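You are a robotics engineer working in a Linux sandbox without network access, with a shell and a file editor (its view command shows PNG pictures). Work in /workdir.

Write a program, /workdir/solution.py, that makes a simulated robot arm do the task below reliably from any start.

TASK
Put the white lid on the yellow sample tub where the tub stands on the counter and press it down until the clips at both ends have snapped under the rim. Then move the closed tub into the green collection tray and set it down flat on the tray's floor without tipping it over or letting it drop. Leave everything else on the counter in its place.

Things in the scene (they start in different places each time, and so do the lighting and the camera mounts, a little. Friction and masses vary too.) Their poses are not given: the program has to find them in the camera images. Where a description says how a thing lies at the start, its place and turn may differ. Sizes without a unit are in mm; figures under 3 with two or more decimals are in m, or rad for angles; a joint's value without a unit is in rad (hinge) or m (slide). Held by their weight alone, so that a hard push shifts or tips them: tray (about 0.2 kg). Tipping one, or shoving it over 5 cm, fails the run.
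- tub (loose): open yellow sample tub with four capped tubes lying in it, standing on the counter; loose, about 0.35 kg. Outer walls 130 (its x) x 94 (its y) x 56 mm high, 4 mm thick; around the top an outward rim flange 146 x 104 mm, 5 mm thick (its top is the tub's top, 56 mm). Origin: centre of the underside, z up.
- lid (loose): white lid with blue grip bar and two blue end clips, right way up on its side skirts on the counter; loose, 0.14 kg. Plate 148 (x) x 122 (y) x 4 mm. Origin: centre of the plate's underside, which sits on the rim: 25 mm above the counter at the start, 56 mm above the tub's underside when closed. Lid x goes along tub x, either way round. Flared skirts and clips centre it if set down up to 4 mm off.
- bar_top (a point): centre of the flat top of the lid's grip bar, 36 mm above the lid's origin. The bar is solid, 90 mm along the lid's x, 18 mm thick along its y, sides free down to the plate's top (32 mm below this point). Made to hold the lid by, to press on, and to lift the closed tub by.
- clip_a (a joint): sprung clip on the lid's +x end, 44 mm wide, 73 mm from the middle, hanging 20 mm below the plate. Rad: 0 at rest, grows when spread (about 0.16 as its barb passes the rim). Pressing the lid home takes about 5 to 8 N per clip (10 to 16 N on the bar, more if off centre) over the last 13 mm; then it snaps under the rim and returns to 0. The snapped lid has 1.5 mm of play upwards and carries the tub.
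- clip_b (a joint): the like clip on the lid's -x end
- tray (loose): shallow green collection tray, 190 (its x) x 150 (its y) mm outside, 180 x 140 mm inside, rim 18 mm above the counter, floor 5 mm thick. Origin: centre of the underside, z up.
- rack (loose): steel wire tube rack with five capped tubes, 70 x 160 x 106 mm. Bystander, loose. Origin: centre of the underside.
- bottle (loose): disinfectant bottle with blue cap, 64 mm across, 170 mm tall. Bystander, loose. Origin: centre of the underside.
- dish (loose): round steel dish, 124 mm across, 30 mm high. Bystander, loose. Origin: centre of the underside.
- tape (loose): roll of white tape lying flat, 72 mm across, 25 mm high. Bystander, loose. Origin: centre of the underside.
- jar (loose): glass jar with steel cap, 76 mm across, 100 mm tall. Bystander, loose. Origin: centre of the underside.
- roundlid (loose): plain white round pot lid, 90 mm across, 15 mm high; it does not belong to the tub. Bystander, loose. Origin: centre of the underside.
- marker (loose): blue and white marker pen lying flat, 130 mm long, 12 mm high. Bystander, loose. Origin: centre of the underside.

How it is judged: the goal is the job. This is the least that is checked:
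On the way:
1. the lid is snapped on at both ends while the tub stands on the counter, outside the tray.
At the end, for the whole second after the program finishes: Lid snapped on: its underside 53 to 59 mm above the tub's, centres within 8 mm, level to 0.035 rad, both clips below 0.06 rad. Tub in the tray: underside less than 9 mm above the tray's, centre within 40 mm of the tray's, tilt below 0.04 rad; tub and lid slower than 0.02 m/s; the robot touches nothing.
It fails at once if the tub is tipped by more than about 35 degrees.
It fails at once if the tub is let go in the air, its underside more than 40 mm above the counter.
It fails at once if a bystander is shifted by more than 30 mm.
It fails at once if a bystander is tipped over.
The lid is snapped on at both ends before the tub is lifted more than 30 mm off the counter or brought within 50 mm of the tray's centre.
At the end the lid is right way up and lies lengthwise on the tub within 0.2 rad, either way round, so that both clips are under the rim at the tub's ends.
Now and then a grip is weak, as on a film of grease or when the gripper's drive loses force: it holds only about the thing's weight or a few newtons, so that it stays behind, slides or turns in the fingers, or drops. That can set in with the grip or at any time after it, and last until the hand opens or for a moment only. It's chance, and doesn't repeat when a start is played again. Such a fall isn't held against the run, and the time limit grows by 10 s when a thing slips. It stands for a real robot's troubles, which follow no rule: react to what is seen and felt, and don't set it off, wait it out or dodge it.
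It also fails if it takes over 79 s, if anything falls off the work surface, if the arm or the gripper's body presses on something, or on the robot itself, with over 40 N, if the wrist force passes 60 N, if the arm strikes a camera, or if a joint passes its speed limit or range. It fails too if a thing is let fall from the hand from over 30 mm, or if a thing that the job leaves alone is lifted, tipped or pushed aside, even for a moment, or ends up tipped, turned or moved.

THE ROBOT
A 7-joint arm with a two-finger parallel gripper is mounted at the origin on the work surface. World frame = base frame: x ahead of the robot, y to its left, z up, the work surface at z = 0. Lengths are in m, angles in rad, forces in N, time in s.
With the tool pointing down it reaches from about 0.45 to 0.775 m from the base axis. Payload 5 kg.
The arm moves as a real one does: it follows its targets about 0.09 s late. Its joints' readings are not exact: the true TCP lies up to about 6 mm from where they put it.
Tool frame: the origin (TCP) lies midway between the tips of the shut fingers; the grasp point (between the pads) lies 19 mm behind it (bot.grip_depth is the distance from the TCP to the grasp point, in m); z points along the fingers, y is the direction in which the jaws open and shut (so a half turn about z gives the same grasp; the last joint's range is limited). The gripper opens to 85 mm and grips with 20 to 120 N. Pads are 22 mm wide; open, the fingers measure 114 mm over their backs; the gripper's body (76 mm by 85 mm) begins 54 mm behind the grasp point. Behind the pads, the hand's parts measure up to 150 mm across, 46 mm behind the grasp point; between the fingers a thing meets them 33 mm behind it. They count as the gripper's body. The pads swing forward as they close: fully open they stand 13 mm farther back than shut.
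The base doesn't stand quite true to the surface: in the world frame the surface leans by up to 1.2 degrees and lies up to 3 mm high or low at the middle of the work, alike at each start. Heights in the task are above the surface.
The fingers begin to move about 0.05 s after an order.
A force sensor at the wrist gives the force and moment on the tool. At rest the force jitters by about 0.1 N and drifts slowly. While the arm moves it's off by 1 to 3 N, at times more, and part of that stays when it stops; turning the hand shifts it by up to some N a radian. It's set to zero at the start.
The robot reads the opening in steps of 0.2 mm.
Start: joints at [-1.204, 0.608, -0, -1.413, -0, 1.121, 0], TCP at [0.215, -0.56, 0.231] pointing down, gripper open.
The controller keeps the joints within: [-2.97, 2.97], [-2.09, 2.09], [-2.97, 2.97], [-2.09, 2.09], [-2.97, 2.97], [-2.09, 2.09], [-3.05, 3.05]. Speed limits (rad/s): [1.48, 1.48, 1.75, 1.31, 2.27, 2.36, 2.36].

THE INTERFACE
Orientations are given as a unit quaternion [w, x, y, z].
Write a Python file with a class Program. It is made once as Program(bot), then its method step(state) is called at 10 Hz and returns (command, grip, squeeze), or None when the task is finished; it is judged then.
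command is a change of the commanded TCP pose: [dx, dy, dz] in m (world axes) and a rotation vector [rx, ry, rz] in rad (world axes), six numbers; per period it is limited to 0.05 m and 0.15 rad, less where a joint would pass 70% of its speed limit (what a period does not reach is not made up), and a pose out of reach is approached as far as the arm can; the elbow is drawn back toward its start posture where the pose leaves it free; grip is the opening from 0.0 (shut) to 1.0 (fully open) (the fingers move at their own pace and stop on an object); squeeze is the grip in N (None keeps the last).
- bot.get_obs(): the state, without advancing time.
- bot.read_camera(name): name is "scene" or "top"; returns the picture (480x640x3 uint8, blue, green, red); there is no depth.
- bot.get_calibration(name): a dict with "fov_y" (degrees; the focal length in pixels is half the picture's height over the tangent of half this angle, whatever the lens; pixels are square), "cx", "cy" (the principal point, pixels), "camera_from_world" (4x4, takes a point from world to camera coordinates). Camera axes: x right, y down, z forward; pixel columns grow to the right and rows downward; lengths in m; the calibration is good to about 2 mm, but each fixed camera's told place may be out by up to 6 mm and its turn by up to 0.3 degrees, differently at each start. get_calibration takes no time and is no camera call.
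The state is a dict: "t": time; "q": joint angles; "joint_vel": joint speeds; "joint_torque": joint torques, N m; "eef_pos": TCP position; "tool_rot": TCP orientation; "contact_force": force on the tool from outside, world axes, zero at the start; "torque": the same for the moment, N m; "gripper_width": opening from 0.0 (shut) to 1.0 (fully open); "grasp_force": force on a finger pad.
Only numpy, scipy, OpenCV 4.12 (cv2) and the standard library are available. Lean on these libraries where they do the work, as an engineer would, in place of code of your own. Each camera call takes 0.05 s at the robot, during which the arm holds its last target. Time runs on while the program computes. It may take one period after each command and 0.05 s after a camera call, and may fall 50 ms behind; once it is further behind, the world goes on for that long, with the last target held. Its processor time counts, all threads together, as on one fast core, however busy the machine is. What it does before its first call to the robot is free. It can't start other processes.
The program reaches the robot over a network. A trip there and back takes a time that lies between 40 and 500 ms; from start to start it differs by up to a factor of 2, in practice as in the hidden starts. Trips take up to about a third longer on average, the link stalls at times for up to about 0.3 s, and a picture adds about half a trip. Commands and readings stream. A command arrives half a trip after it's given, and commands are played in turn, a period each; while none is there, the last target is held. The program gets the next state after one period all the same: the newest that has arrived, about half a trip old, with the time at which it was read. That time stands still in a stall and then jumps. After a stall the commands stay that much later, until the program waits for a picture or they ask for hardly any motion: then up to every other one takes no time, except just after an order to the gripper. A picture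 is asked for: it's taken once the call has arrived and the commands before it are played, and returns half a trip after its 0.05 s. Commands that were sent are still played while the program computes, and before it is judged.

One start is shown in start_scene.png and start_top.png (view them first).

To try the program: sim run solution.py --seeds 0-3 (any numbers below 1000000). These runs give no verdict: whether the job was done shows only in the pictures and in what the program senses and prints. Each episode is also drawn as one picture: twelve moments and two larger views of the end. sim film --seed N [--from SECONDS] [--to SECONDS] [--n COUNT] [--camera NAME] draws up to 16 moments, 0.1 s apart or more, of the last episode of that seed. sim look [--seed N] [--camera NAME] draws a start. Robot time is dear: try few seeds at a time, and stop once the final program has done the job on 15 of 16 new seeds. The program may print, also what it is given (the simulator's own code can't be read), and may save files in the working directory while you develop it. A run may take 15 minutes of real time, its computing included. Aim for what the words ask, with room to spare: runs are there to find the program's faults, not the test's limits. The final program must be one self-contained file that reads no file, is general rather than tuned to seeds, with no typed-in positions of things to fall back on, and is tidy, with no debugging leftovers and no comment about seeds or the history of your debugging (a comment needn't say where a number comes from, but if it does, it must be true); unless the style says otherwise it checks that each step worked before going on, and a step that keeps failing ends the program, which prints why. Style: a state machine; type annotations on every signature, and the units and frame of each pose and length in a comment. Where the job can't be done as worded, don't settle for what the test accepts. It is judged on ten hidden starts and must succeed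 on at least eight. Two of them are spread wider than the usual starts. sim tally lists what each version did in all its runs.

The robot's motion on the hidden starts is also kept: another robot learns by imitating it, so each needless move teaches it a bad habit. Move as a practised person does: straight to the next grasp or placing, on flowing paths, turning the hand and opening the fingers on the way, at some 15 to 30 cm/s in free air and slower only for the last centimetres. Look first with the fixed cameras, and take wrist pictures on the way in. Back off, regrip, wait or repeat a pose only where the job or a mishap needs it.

View /workdir/start_scene.png

View /workdir/start_top.png

```bash
cd /workdir; ls -la; sim --help; sim run --help; sim look --help; sim film --help; nproc; python3 -c "import sys,scipy,cv2,numpy;print(sys.version,scipy.__version__,cv2.__version__,numpy.__version__)"
```

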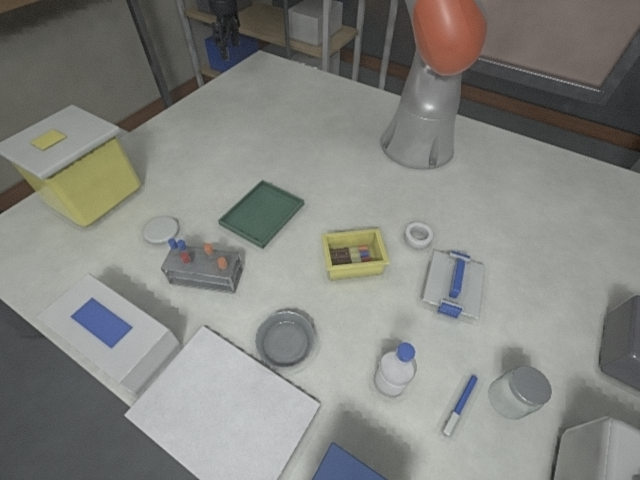

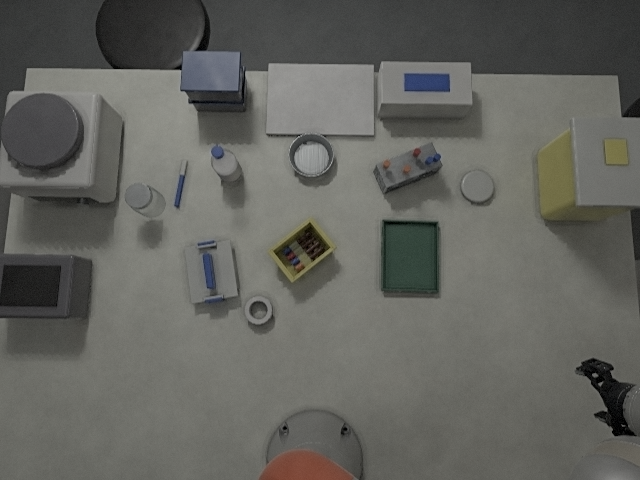

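```text
total 756
drwxr-xr-x  3 agent agent   4096 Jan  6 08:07 .
drwxr-xr-x 23 root  root    4096 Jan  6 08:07 ..
drwxr-xr-x  2 agent agent   4096 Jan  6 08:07 pics
-rw-r--r--  1 agent agent 392710 Jan  1  1970 start_scene.png
-rw-r--r--  1 agent agent 365565 Jan  1  1970 start_top.png
usage: sim [-h] {run,look,film,tally} ...

positional arguments:
  {run,look,film,tally}

options:
  -h, --help            show this help message and exit
usage: sim run [-h] [--seeds SEEDS] [--film] program

positional arguments:
  program

options:
  -h, --help     show this help message and exit
  --seeds SEEDS
  --film
usage: sim look [-h] [--seed SEED] [--camera CAMERA]

options:
  -h, --help       show this help message and exit
  --seed SEED
  --camera CAMERA
usage: sim film [-h] [--seed SEED] [--from START] [--to STOP] [--n N]
                [--camera CAMERA]

options:
  -h, --help       show this help message and exit
  --seed SEED
  --from START
  --to STOP
  --n N
  --camera CAMERA
4
3.13.15 (main, Aug  5 2026, 12:25:43) [GCC 15.3.0] 1.16.1 4.12.0 2.3.5
```

```bash
cd /workdir; for s in 0 1 2 3 4 5; do sim look --seed $s --camera top; sim look --seed $s --camera scene; done; ls -la pics; sim tally
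```

```text
picture: /workdir/pics/look_1.png
picture: /workdir/pics/look_2.png
picture: /workdir/pics/look_3.png
picture: /workdir/pics/look_4.png
picture: /workdir/pics/look_5.png
picture: /workdir/pics/look_6.png
picture: /workdir/pics/look_7.png
picture: /workdir/pics/look_8.png
picture: /workdir/pics/look_9.png
picture: /workdir/pics/look_10.png
picture: /workdir/pics/look_11.png
picture: /workdir/pics/look_12.png
total 4508
drwxr-xr-x 2 agent agent   4096 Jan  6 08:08 .
drwxr-xr-x 3 agent agent   4096 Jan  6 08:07 ..
-rw-r--r-- 1 agent agent 366446 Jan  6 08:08 look_1.png
-rw-r--r-- 1 agent agent 393780 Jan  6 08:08 look_10.png
-rw-r--r-- 1 agent agent 370161 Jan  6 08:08 look_11.png
-rw-r--r-- 1 agent agent 401902 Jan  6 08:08 look_12.png
-rw-r--r-- 1 agent agent 393233 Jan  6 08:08 look_2.png
-rw-r--r-- 1 agent agent 368510 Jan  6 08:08 look_3.png
-rw-r--r-- 1 agent agent 398705 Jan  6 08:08 look_4.png
-rw-r--r-- 1 agent agent 367663 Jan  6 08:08 look_5.png
-rw-r--r-- 1 agent agent 396882 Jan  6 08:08 look_6.png
-rw-r--r-- 1 agent agent 369997 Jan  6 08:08 look_7.png
-rw-r--r-- 1 agent agent 388764 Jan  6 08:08 look_8.png
-rw-r--r-- 1 agent agent 365406 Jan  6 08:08 look_9.png
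no runs yet
```

```bash
cd /workdir; cat > mont.py <<'E'
import cv2,sys,numpy as np
out,cols=sys.argv[1],int(sys.argv[2]); ims=[cv2.imread(f) for f in sys.argv[3:]]
while len(ims)%cols: ims.append(ims[0]*0)
cv2.imwrite(out,np.vstack([np.hstack(ims[i:i+cols]) for i in range(0,len(ims),cols)]))
E
python3 mont.py /tmp/a.png 3 pics/look_{1,3,5,7,9,11}.png; python3 mont.py /tmp/b.png 3 pics/look_{2,4,6,8,10,12}.png
python3 -c "
import cv2,numpy as np
a=cv2.imread('start_top.png')[190:340,170:460];b=cv2.imread('start_scene.png')[175:325,210:500]
cv2.imwrite('/tmp/c.png',cv2.resize(np.vstack([a,b]),None,fx=5,fy=5,interpolation=cv2.INTER_CUBIC))"
```

View /tmp/a.png

View /tmp/b.png

View /tmp/c.png

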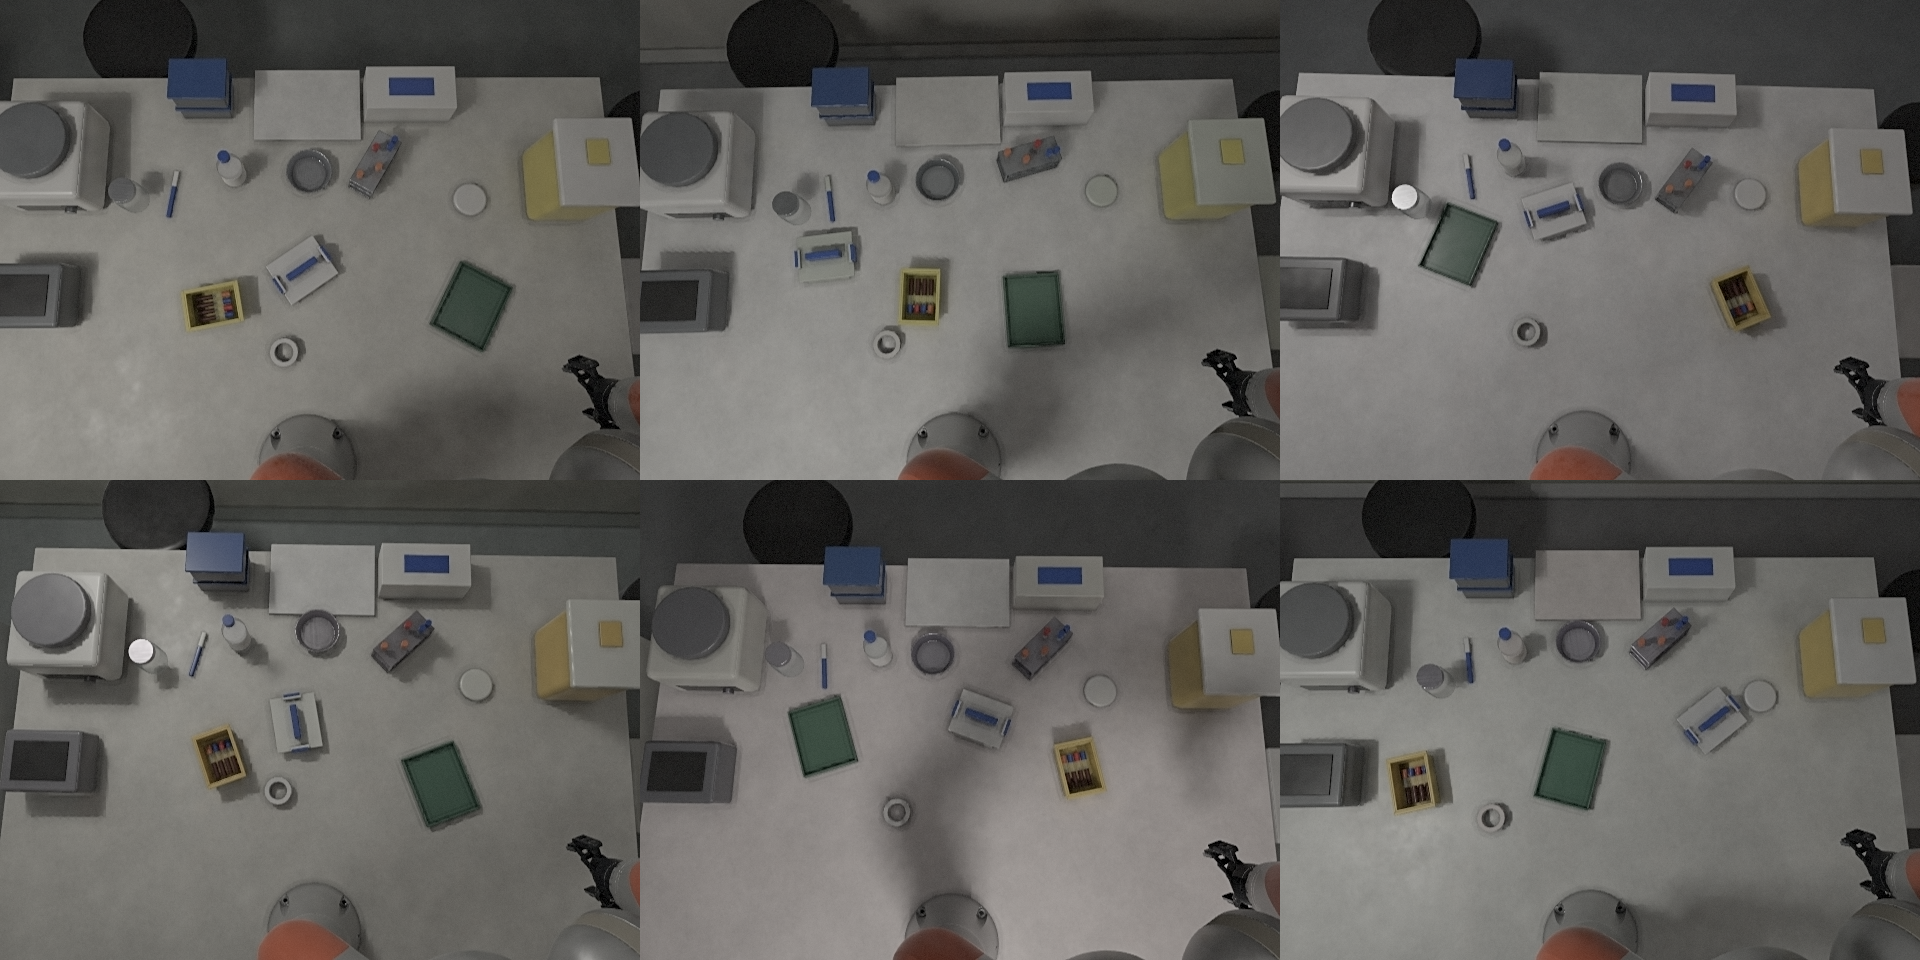

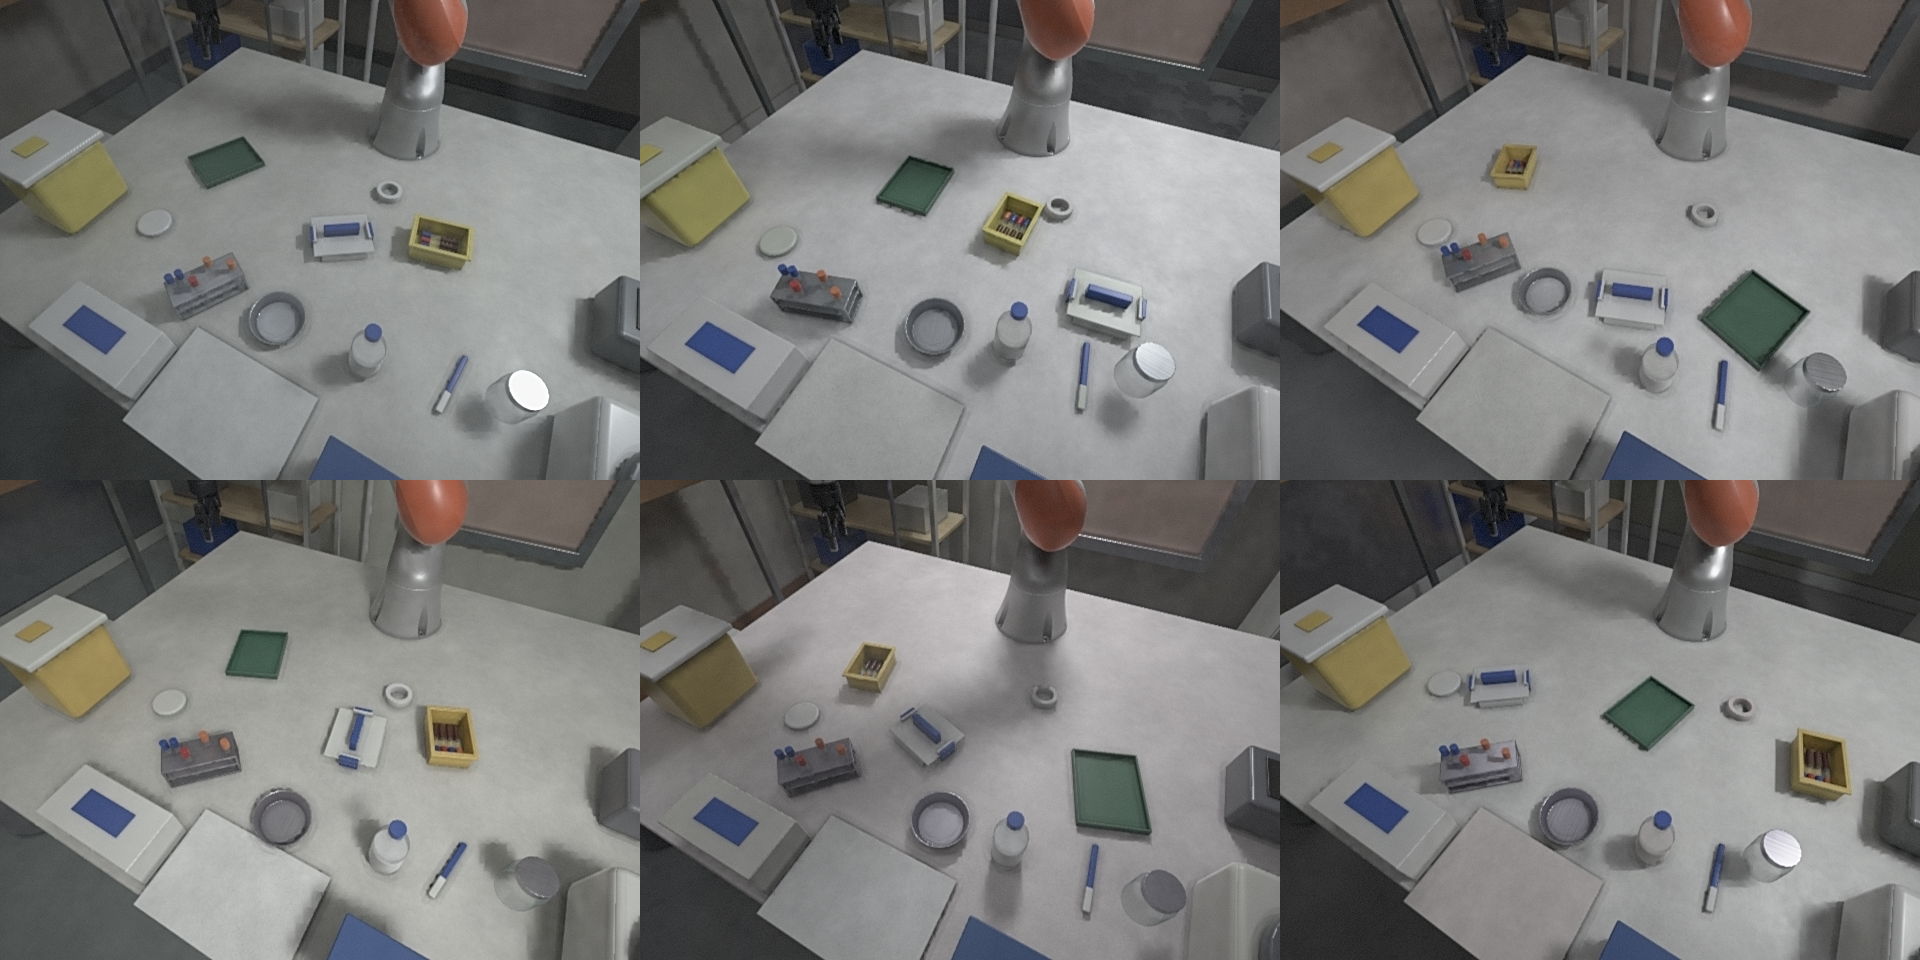

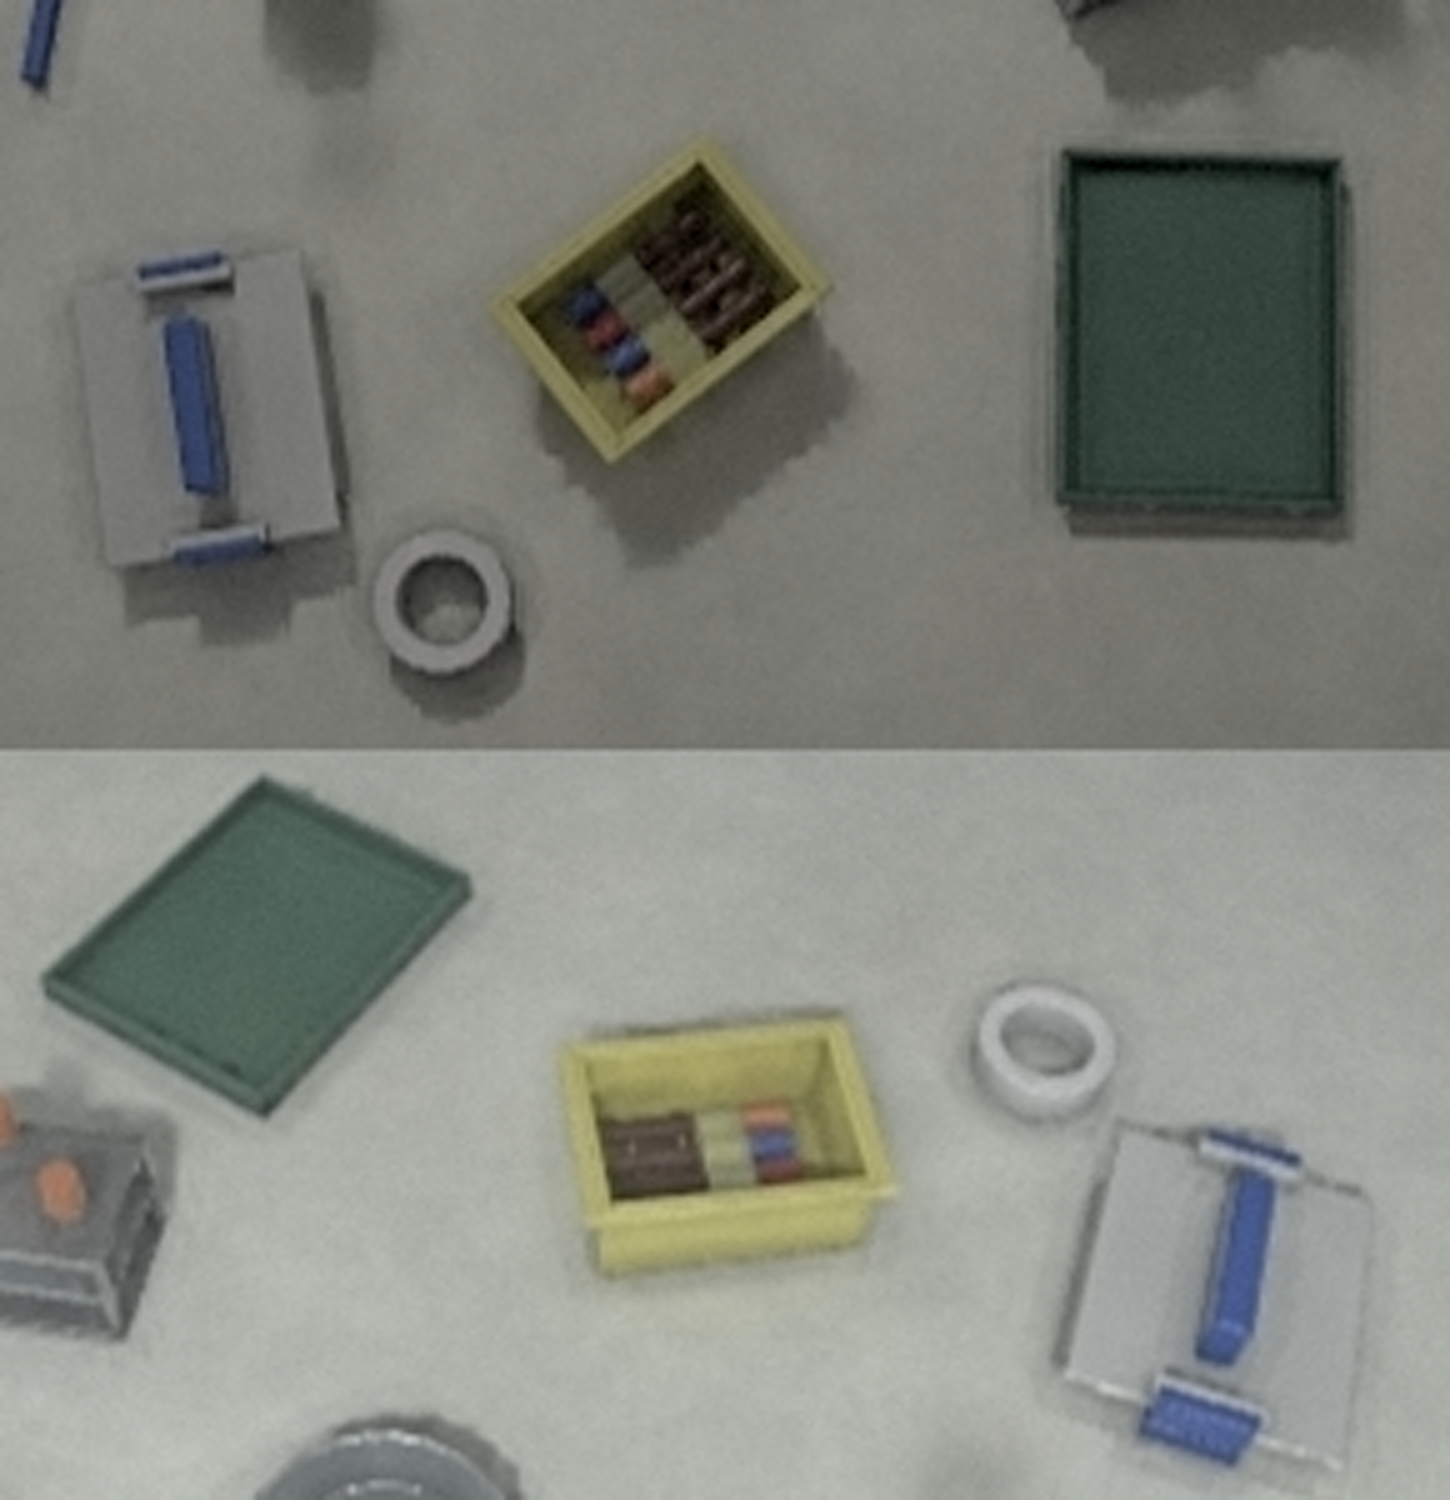

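```bash
cd /workdir; mkdir -p data; cat > probe.py <<'E'
import numpy as np, pickle, time, os
class Program:
    def __init__(s,bot):
        s.bot=bot; s.n=0
    def step(s,st):
        b=s.bot
        d={'cal':{n:b.get_calibration(n) for n in('top','scene')},'st':st}
        ts=[b.get_obs()['t']]
        for n in ('top','scene'):
            d[n]=b.read_camera(n); ts.append(b.get_obs()['t'])
        print(ts, b.grip_depth)
        if not os.listdir('data'): print(st, d['cal'], [a for a in dir(b) if a[0]!='_'])
        print({n:np.round(np.linalg.inv(c['camera_from_world'])[:3,3],3) for n,c in d['cal'].items()},[(c['fov_y'],c['cx'],c['cy']) for c in d['cal'].values()])
        pickle.dump(d,open('data/p%d.pkl'%time.time_ns(),'wb'))
        return None
E
time sim run probe.py --seeds 0-11; ls data pics
```

```text
seed 0: ran (1.69 s)
  peaks (forces smoothed over 0.04 s; joint_speed as a share of its limit): {'wrist_N': 0.03, 'joint_speed': 0.0}
  printed:
    [0.0, 0.15, 0.3417] 0.0187
    {'top': array([ 0.376, -0.034,  1.195]), 'scene': array([1.006, 0.226, 0.749])} [(56.683089008398454, 319.52052953398373, 242.89587310089397), (67.82539836643052, 319.3125414895668, 238.9590488706543)]
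seed 1: ran (1.77 s)
  peaks (forces smoothed over 0.04 s; joint_speed as a share of its limit): {'wrist_N': 0.03, 'joint_speed': 0.0}
  printed:
    [0.0, 0.175, 0.4083] 0.0187
    {'top': array([ 0.358, -0.023,  1.217]), 'scene': array([1.008, 0.204, 0.71 ])} [(56.683089008398454, 319.52052953398373, 242.89587310089397), (67.82539836643052, 319.3125414895668, 238.9590488706543)]
seed 2: ran (1.74 s)
  peaks (forces smoothed over 0.04 s; joint_speed as a share of its limit): {'wrist_N': 0.03, 'joint_speed': 0.0}
  printed:
    [0.0, 0.1667, 0.3833] 0.0187
    {'top': array([ 0.37 , -0.007,  1.222]), 'scene': array([1.025, 0.232, 0.735])} [(56.683089008398454, 319.52052953398373, 242.89587310089397), (67.82539836643052, 319.3125414895668, 238.9590488706543)]
seed 3: ran (1.63 s)
  peaks (forces smoothed over 0.04 s; joint_speed as a share of its limit): {'wrist_N': 0.03, 'joint_speed': 0.0}
  printed:
    [0.0, 0.1333, 0.3] 0.0187
    {'t': 0.0, 'q': array([-1.20399902e+00,  6.07800782e-01, -3.33069977e-07, -1.41319962e+00,
            2.89058031e-06,  1.12059994e+00,  1.10384168e-06]), 'joint_vel': array([ 3.81693640e-04,  1.75078260e-03, -8.47589317e-04, -1.30501702e-03,
           -3.24436513e-04, -2.04220865e-03, -4.14541270e-05]), 'joint_torque': array([ 3.03579611e-01, -5.83061860e+01, -3.58530213e-01,  2.39246029e+01,
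           -6.30370278e-01, -7.92338714e-03,  7.43229388e-03]), 'eef_pos': array([ 0.21517271, -0.56007672,  0.23132076]), 'tool_rot': array([-3.17019365e-06,  8.24204211e-01, -5.66292697e-01, -2.48407625e-06]), 'contact_force': array([0., 0., 0.]), 'torque': array([-0.00441255, -0.00613423, -0.00938031]), 'grasp_force': 0.0, 'gripper_width': 1.0009953161592504} {'top': {'fov_y': 56.683089008398454, 'cx': 319.52052953398373, 'cy': 242.89587310089397, 'camera_from_world': array([[ 0.02314738, -0.99967411, -0.01076475, -0.01900421],
           [-0.99093024, -0.02151657, -0.1326435 ,  0.54087264],
           [ 0.13236865,  0.01373746, -0.99110535,  1.16151879],
           [ 0.        ,  0.        ,  0.        ,  1.        ]])}, 'scene': {'fov_y': 67.82539836643052, 'cx': 319.3125414895668, 'cy': 238.9590488706543, 'camera_from_world': array([[-4.67545520e-01,  8.83968737e-01,  6.77368692e-04,
             2.87100095e-01],
           [ 6.98264143e-01,  3.69792999e-01, -6.12927666e-01,
            -3.44249631e-01],
           [-5.42059381e-01, -2.86098602e-01, -7.90138733e-01,
             1.19852615e+00],
           [ 0.00000000e+00,  0.00000000e+00,  0.00000000e+00,
             1.00000000e+00]])}} ['PlanningError', 'get_calibration', 'get_obs', 'grip_depth', 'read_camera']
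    {'top': array([ 0.383, -0.023,  1.223]), 'scene': array([1.024, 0.216, 0.736])} [(56.683089008398454, 319.52052953398373, 242.89587310089397), (67.82539836643052, 319.3125414895668, 238.9590488706543)]
seed 4: ran (1.61 s)
  peaks (forces smoothed over 0.04 s; joint_speed as a share of its limit): {'wrist_N': 0.03, 'joint_speed': 0.0}
  printed:
    [0.0, 0.125, 0.275] 0.0187
    {'top': array([ 0.359, -0.037,  1.22 ]), 'scene': array([1.022, 0.241, 0.736])} [(56.683089008398454, 319.52052953398373, 242.89587310089397), (67.82539836643052, 319.3125414895668, 238.9590488706543)]
seed 5: ran (1.78 s)
  peaks (forces smoothed over 0.04 s; joint_speed as a share of its limit): {'wrist_N': 0.03, 'joint_speed': 0.0}
  printed:
    [0.0, 0.1833, 0.425] 0.0187
    {'top': array([ 0.368, -0.012,  1.208]), 'scene': array([1.012, 0.213, 0.735])} [(56.683089008398454, 319.52052953398373, 242.89587310089397), (67.82539836643052, 319.3125414895668, 238.9590488706543)]
seed 6: ran (1.72 s)
  peaks (forces smoothed over 0.04 s; joint_speed as a share of its limit): {'wrist_N': 0.03, 'joint_speed': 0.0}
  printed:
    [0.0, 0.1583, 0.3667] 0.0187
    {'top': array([ 0.395, -0.038,  1.21 ]), 'scene': array([1.007, 0.22 , 0.741])} [(56.683089008398454, 319.52052953398373, 242.89587310089397), (67.82539836643052, 319.3125414895668, 238.9590488706543)]
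seed 7: ran (1.61 s)
  peaks (forces smoothed over 0.04 s; joint_speed as a share of its limit): {'wrist_N': 0.03, 'joint_speed': 0.0}
  printed:
    [0.0, 0.1167, 0.275] 0.0187
    {'top': array([ 0.355, -0.033,  1.201]), 'scene': array([1.   , 0.209, 0.71 ])} [(56.683089008398454, 319.52052953398373, 242.89587310089397), (67.82539836643052, 319.3125414895668, 238.9590488706543)]
seed 8: ran (1.72 s)
  peaks (forces smoothed over 0.04 s; joint_speed as a share of its limit): {'wrist_N': 0.03, 'joint_speed': 0.0}
  printed:
    [0.0, 0.1667, 0.375] 0.0187
    {'top': array([ 0.39 , -0.015,  1.212]), 'scene': array([1.039, 0.225, 0.709])} [(56.683089008398454, 319.52052953398373, 242.89587310089397), (67.82539836643052, 319.3125414895668, 238.9590488706543)]
seed 9: ran (1.77 s)
  peaks (forces smoothed over 0.04 s; joint_speed as a share of its limit): {'wrist_N': 0.03, 'joint_speed': 0.0}
  printed:
    [0.0, 0.1833, 0.4167] 0.0187
    {'top': array([ 0.369, -0.024,  1.221]), 'scene': array([1.013, 0.233, 0.722])} [(56.683089008398454, 319.52052953398373, 242.89587310089397), (67.82539836643052, 319.3125414895668, 238.9590488706543)]
seed 10: ran (1.76 s)
  peaks (forces smoothed over 0.04 s; joint_speed as a share of its limit): {'wrist_N': 0.03, 'joint_speed': 0.0}
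  printed:
    [0.0, 0.1667, 0.4] 0.0187
    {'top': array([ 0.395, -0.033,  1.227]), 'scene': array([1.009, 0.231, 0.733])} [(56.683089008398454, 319.52052953398373, 242.89587310089397), (67.82539836643052, 319.3125414895668, 238.9590488706543)]
seed 11: ran (1.65 s)
  peaks (forces smoothed over 0.04 s; joint_speed as a share of its limit): {'wrist_N': 0.03, 'joint_speed': 0.0}
  printed:
    [0.0, 0.1333, 0.3083] 0.0187
    {'top': array([ 0.365, -0.032,  1.227]), 'scene': array([1.   , 0.242, 0.734])} [(56.683089008398454, 319.52052953398373, 242.89587310089397), (67.82539836643052, 319.3125414895668, 238.9590488706543)]
12 run
data:
p1799222932166922363.pkl
p1799222932199893677.pkl
p1799222932224224664.pkl
p1799222932249042062.pkl
p1799222935718337303.pkl
p1799222935730189562.pkl
p1799222936364828036.pkl
p1799222936738853533.pkl
p1799222940019020810.pkl
p1799222940067005054.pkl
p1799222940907673965.pkl
p1799222940908949126.pkl

pics:
look_1.png
look_10.png
look_11.png
look_12.png
look_2.png
look_3.png
look_4.png
look_5.png
look_6.png
look_7.png
look_8.png
look_9.png

real	0m12.494s
user	0m0.026s
sys	0m0.008s
```

```bash
cd /workdir; sim film --seed 0 --n 2; sim film --seed 0 --n 1 --camera foo; sim look --seed 0 --camera foo;  ls pics; cat > rn.py <<'E'
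import pickle,glob,numpy as np,os,cv2
P=[[0.376,-0.034],[.358,-.023],[.37,-.007],[.383,-.023],[.359,-.037],[.368,-.012],[.395,-.038],[.355,-.033],[.39,-.015],[.369,-.024],[.395,-.033],[.365,-.032]]
for f in glob.glob('data/p*.pkl'):
    d=pickle.load(open(f,'rb')); c=np.linalg.inv(d['cal']['top']['camera_from_world'])[:2,3]
    i=np.argmin(np.linalg.norm(P-c,axis=1)); os.rename(f,f'data/s{i:02d}.pkl')
for k in ('top','scene'):
    ims=[pickle.load(open(f'data/s{i:02d}.pkl','rb'))[k] for i in range(6,12)]
    cv2.imwrite(f'/tmp/{k}.png',np.vstack([np.hstack(ims[:3]),np.hstack(ims[3:])]))
E
python3 rn.py
```

View /tmp/top.png

```text
picture: /workdir/pics/part_0_0.png
look_1.png
look_10.png
look_11.png
look_12.png
look_2.png
look_3.png
look_4.png
look_5.png
look_6.png
look_7.png
look_8.png
look_9.png
part_0_0.png
refused: cameras: scene, top
refused: cameras: scene, top
```

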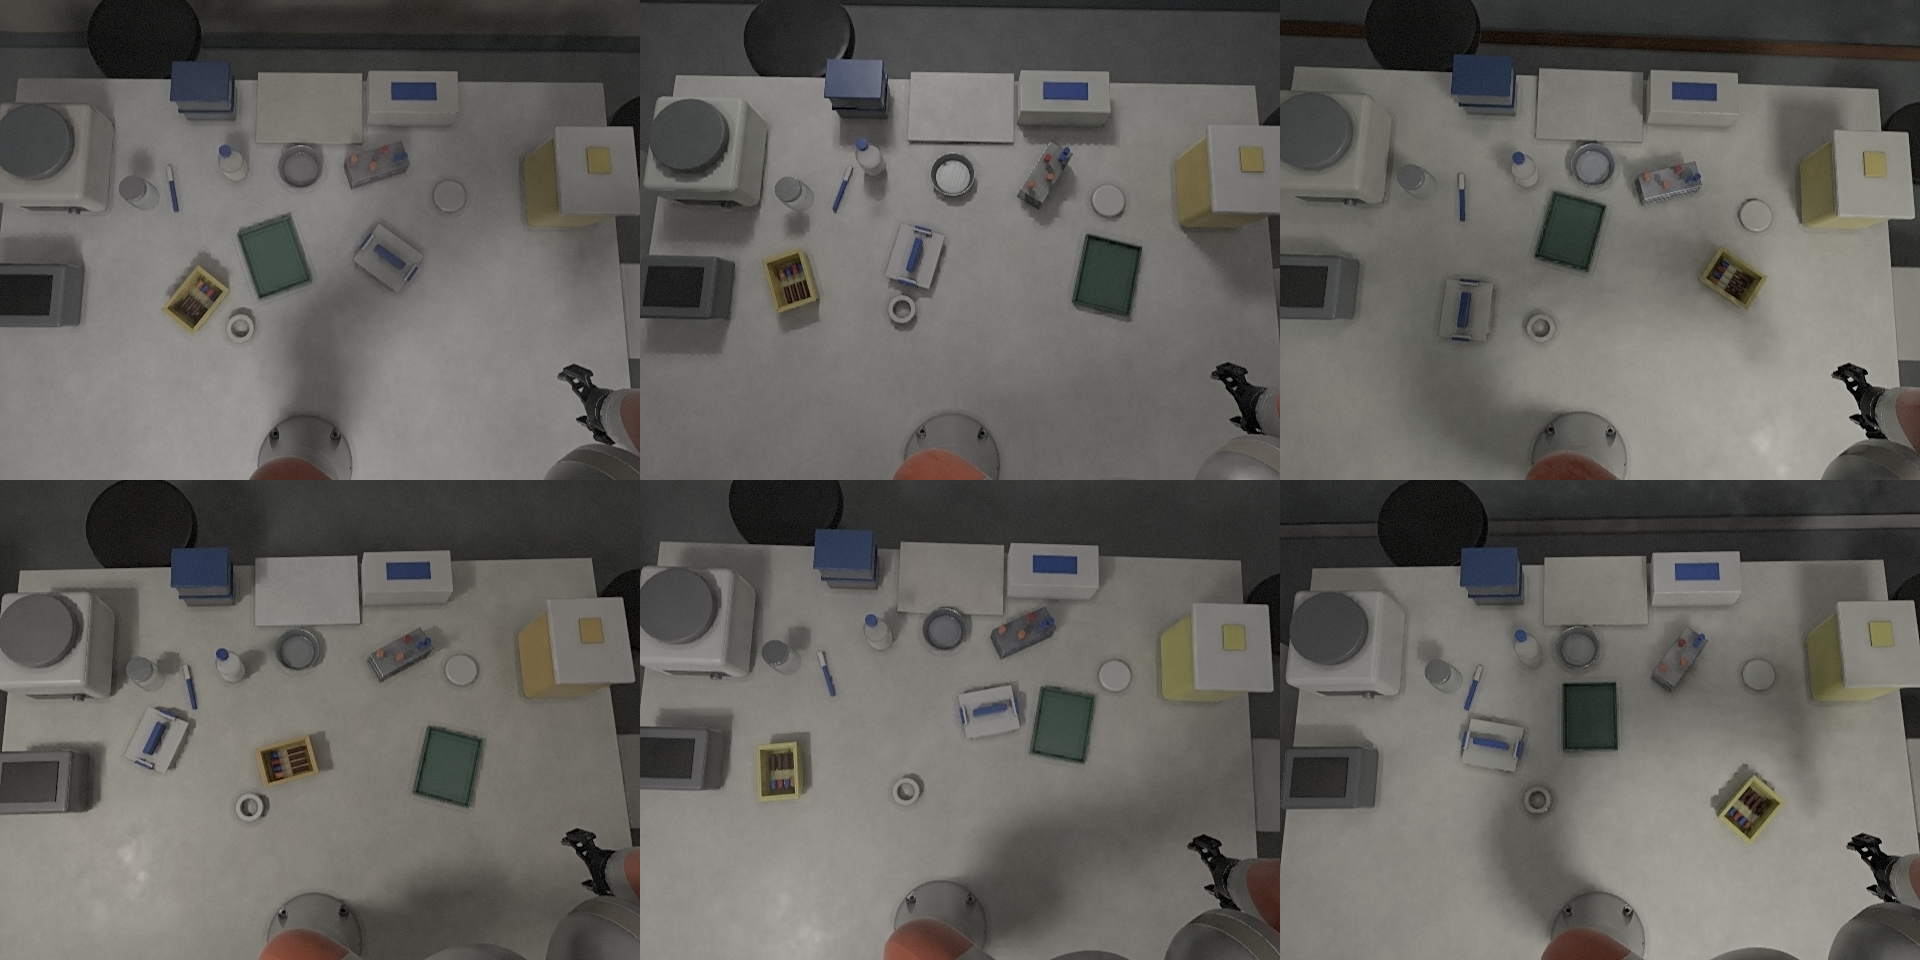

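```bash
cd /workdir; cat > dist.py <<'E'
import pickle,numpy as np,cv2
from scipy.ndimage import map_coordinates as mc, gaussian_filter1d as g1
def edge(im,a,b,n=60,w=7):
    a=np.array(a,float);b=np.array(b,float);d=(b-a)/np.linalg.norm(b-a);nn=np.array([-d[1],d[0]])
    g=cv2.cvtColor(im,cv2.COLOR_BGR2GRAY).astype(float);out=[]
    s=np.arange(-w,w,.1)
    for t in np.linspace(0,1,n):
        p=a+t*(b-a)
        pr=sum(mc(g,[p[1]+s*nn[1]+k*d[1],p[0]+s*nn[0]+k*d[0]],order=3,mode='nearest') for k in(-2,-1,0,1,2))
        out.append(s[np.argmax(abs(g1(pr,6,order=1)))])
    return np.round(out,1)
d=pickle.load(open('data/s00.pkl','rb'))
print(edge(d['top'],(16,79),(597,78)))
print(edge(d['scene'],(250,50),(636,158),40))
d=pickle.load(open('data/s08.pkl','rb'))
print(edge(d['top'],(16,66),(595,89)))
d=pickle.load(open('data/s03.pkl','rb'))
print(edge(d['top'],(38,68),(612,77)))
ims=[]
for i,(x,y) in zip((0,1,2,3,4,5),((342,235),(467,302),(352,297),(355,257),(287,256),(220,206))):
    ims.append(cv2.resize(pickle.load(open(f'data/s{i:02d}.pkl','rb'))['scene'][y-45:y+45,x-50:x+50],None,fx=6,fy=6,interpolation=cv2.INTER_CUBIC))
cv2.imwrite('/tmp/a.png',np.vstack([np.hstack(ims[:3]),np.hstack(ims[3:])]))
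E
python3 dist.py
```

View /tmp/a.png

```text
[-1.2 -1.3 -1.2 -1.2 -1.2 -1.2 -1.2 -1.2 -1.2 -1.2 -1.2 -1.3 -1.2 -1.3
 -1.2 -1.2 -0.2  2.5 -3.4  1.6 -2.5 -1.2 -1.1 -1.1 -1.  -6.2 -6.2 -6.2
 -6.3  5.6 -6.1 -5.9 -6.  -6.1 -6.2 -0.9  3.7  1.3 -1.3 -1.3 -1.2 -1.2
 -1.2 -0.3 -5.6 -1.3 -1.3 -1.2 -1.3 -1.4 -1.4 -1.4 -1.4 -1.4 -1.4 -1.3
 -1.3 -1.3 -1.3 -1.3]
[-1.2 -1.2 -1.2 -1.2 -1.1 -0.7 -0.7 -0.8 -0.8 -0.7 -0.7 -0.6 -0.6 -0.6
  2.2 -0.7  3.3 -0.2 -4.8  3.8 -0.1 -0.1 -0.   0.1 -0.   0.1  0.1  0.2
  0.3  0.4  0.3  0.4  0.5  0.6  0.6  0.7  0.7  0.8  0.9  1. ]
[-0.1 -0.1 -0.1 -0.3 -0.  -0.2 -0.3 -0.1 -0.3 -0.2 -0.3 -0.5 -0.3 -0.4
 -0.5 -0.3 -0.4  6.  -3.   5.9  1.7 -3.5 -3.7 -0.3 -0.4  5.9 -6.4 -5.3
 -6.5 -4.9 -3.1 -6.5 -5.4 -5.1 -6.4 -0.6 -1.6 -0.9  2.8  0.6  0.4  0.5
  0.5  0.6  3.9 -0.3 -0.3 -0.5 -0.3 -0.4 -0.4 -0.3 -0.5 -0.4 -0.4 -0.7
 -0.5 -0.6 -0.7 -0.5]
[-0.7 -0.6 -0.7 -0.8 -0.8 -1.  -0.7 -0.5 -0.7 -0.7 -0.8 -0.9 -1.1 -2.7
 -0.5 -0.7  2.9 -2.9  1.8  4.5  3.8  2.5 -0.7 -0.7 -0.8 -5.9 -5.6 -4.1
  4.9 -5.5 -5.6 -5.4 -6.2 -5.5 -1.3 -0.9  0.2  3.   0.5  0.7  0.8  0.7
  0.7  5.5  4.9 -0.3 -0.3 -0.4 -0.4 -0.3 -0.2 -0.2 -0.3 -0.3 -0.4 -0.4
 -0.3 -0.1 -0.2 -0.3]
```

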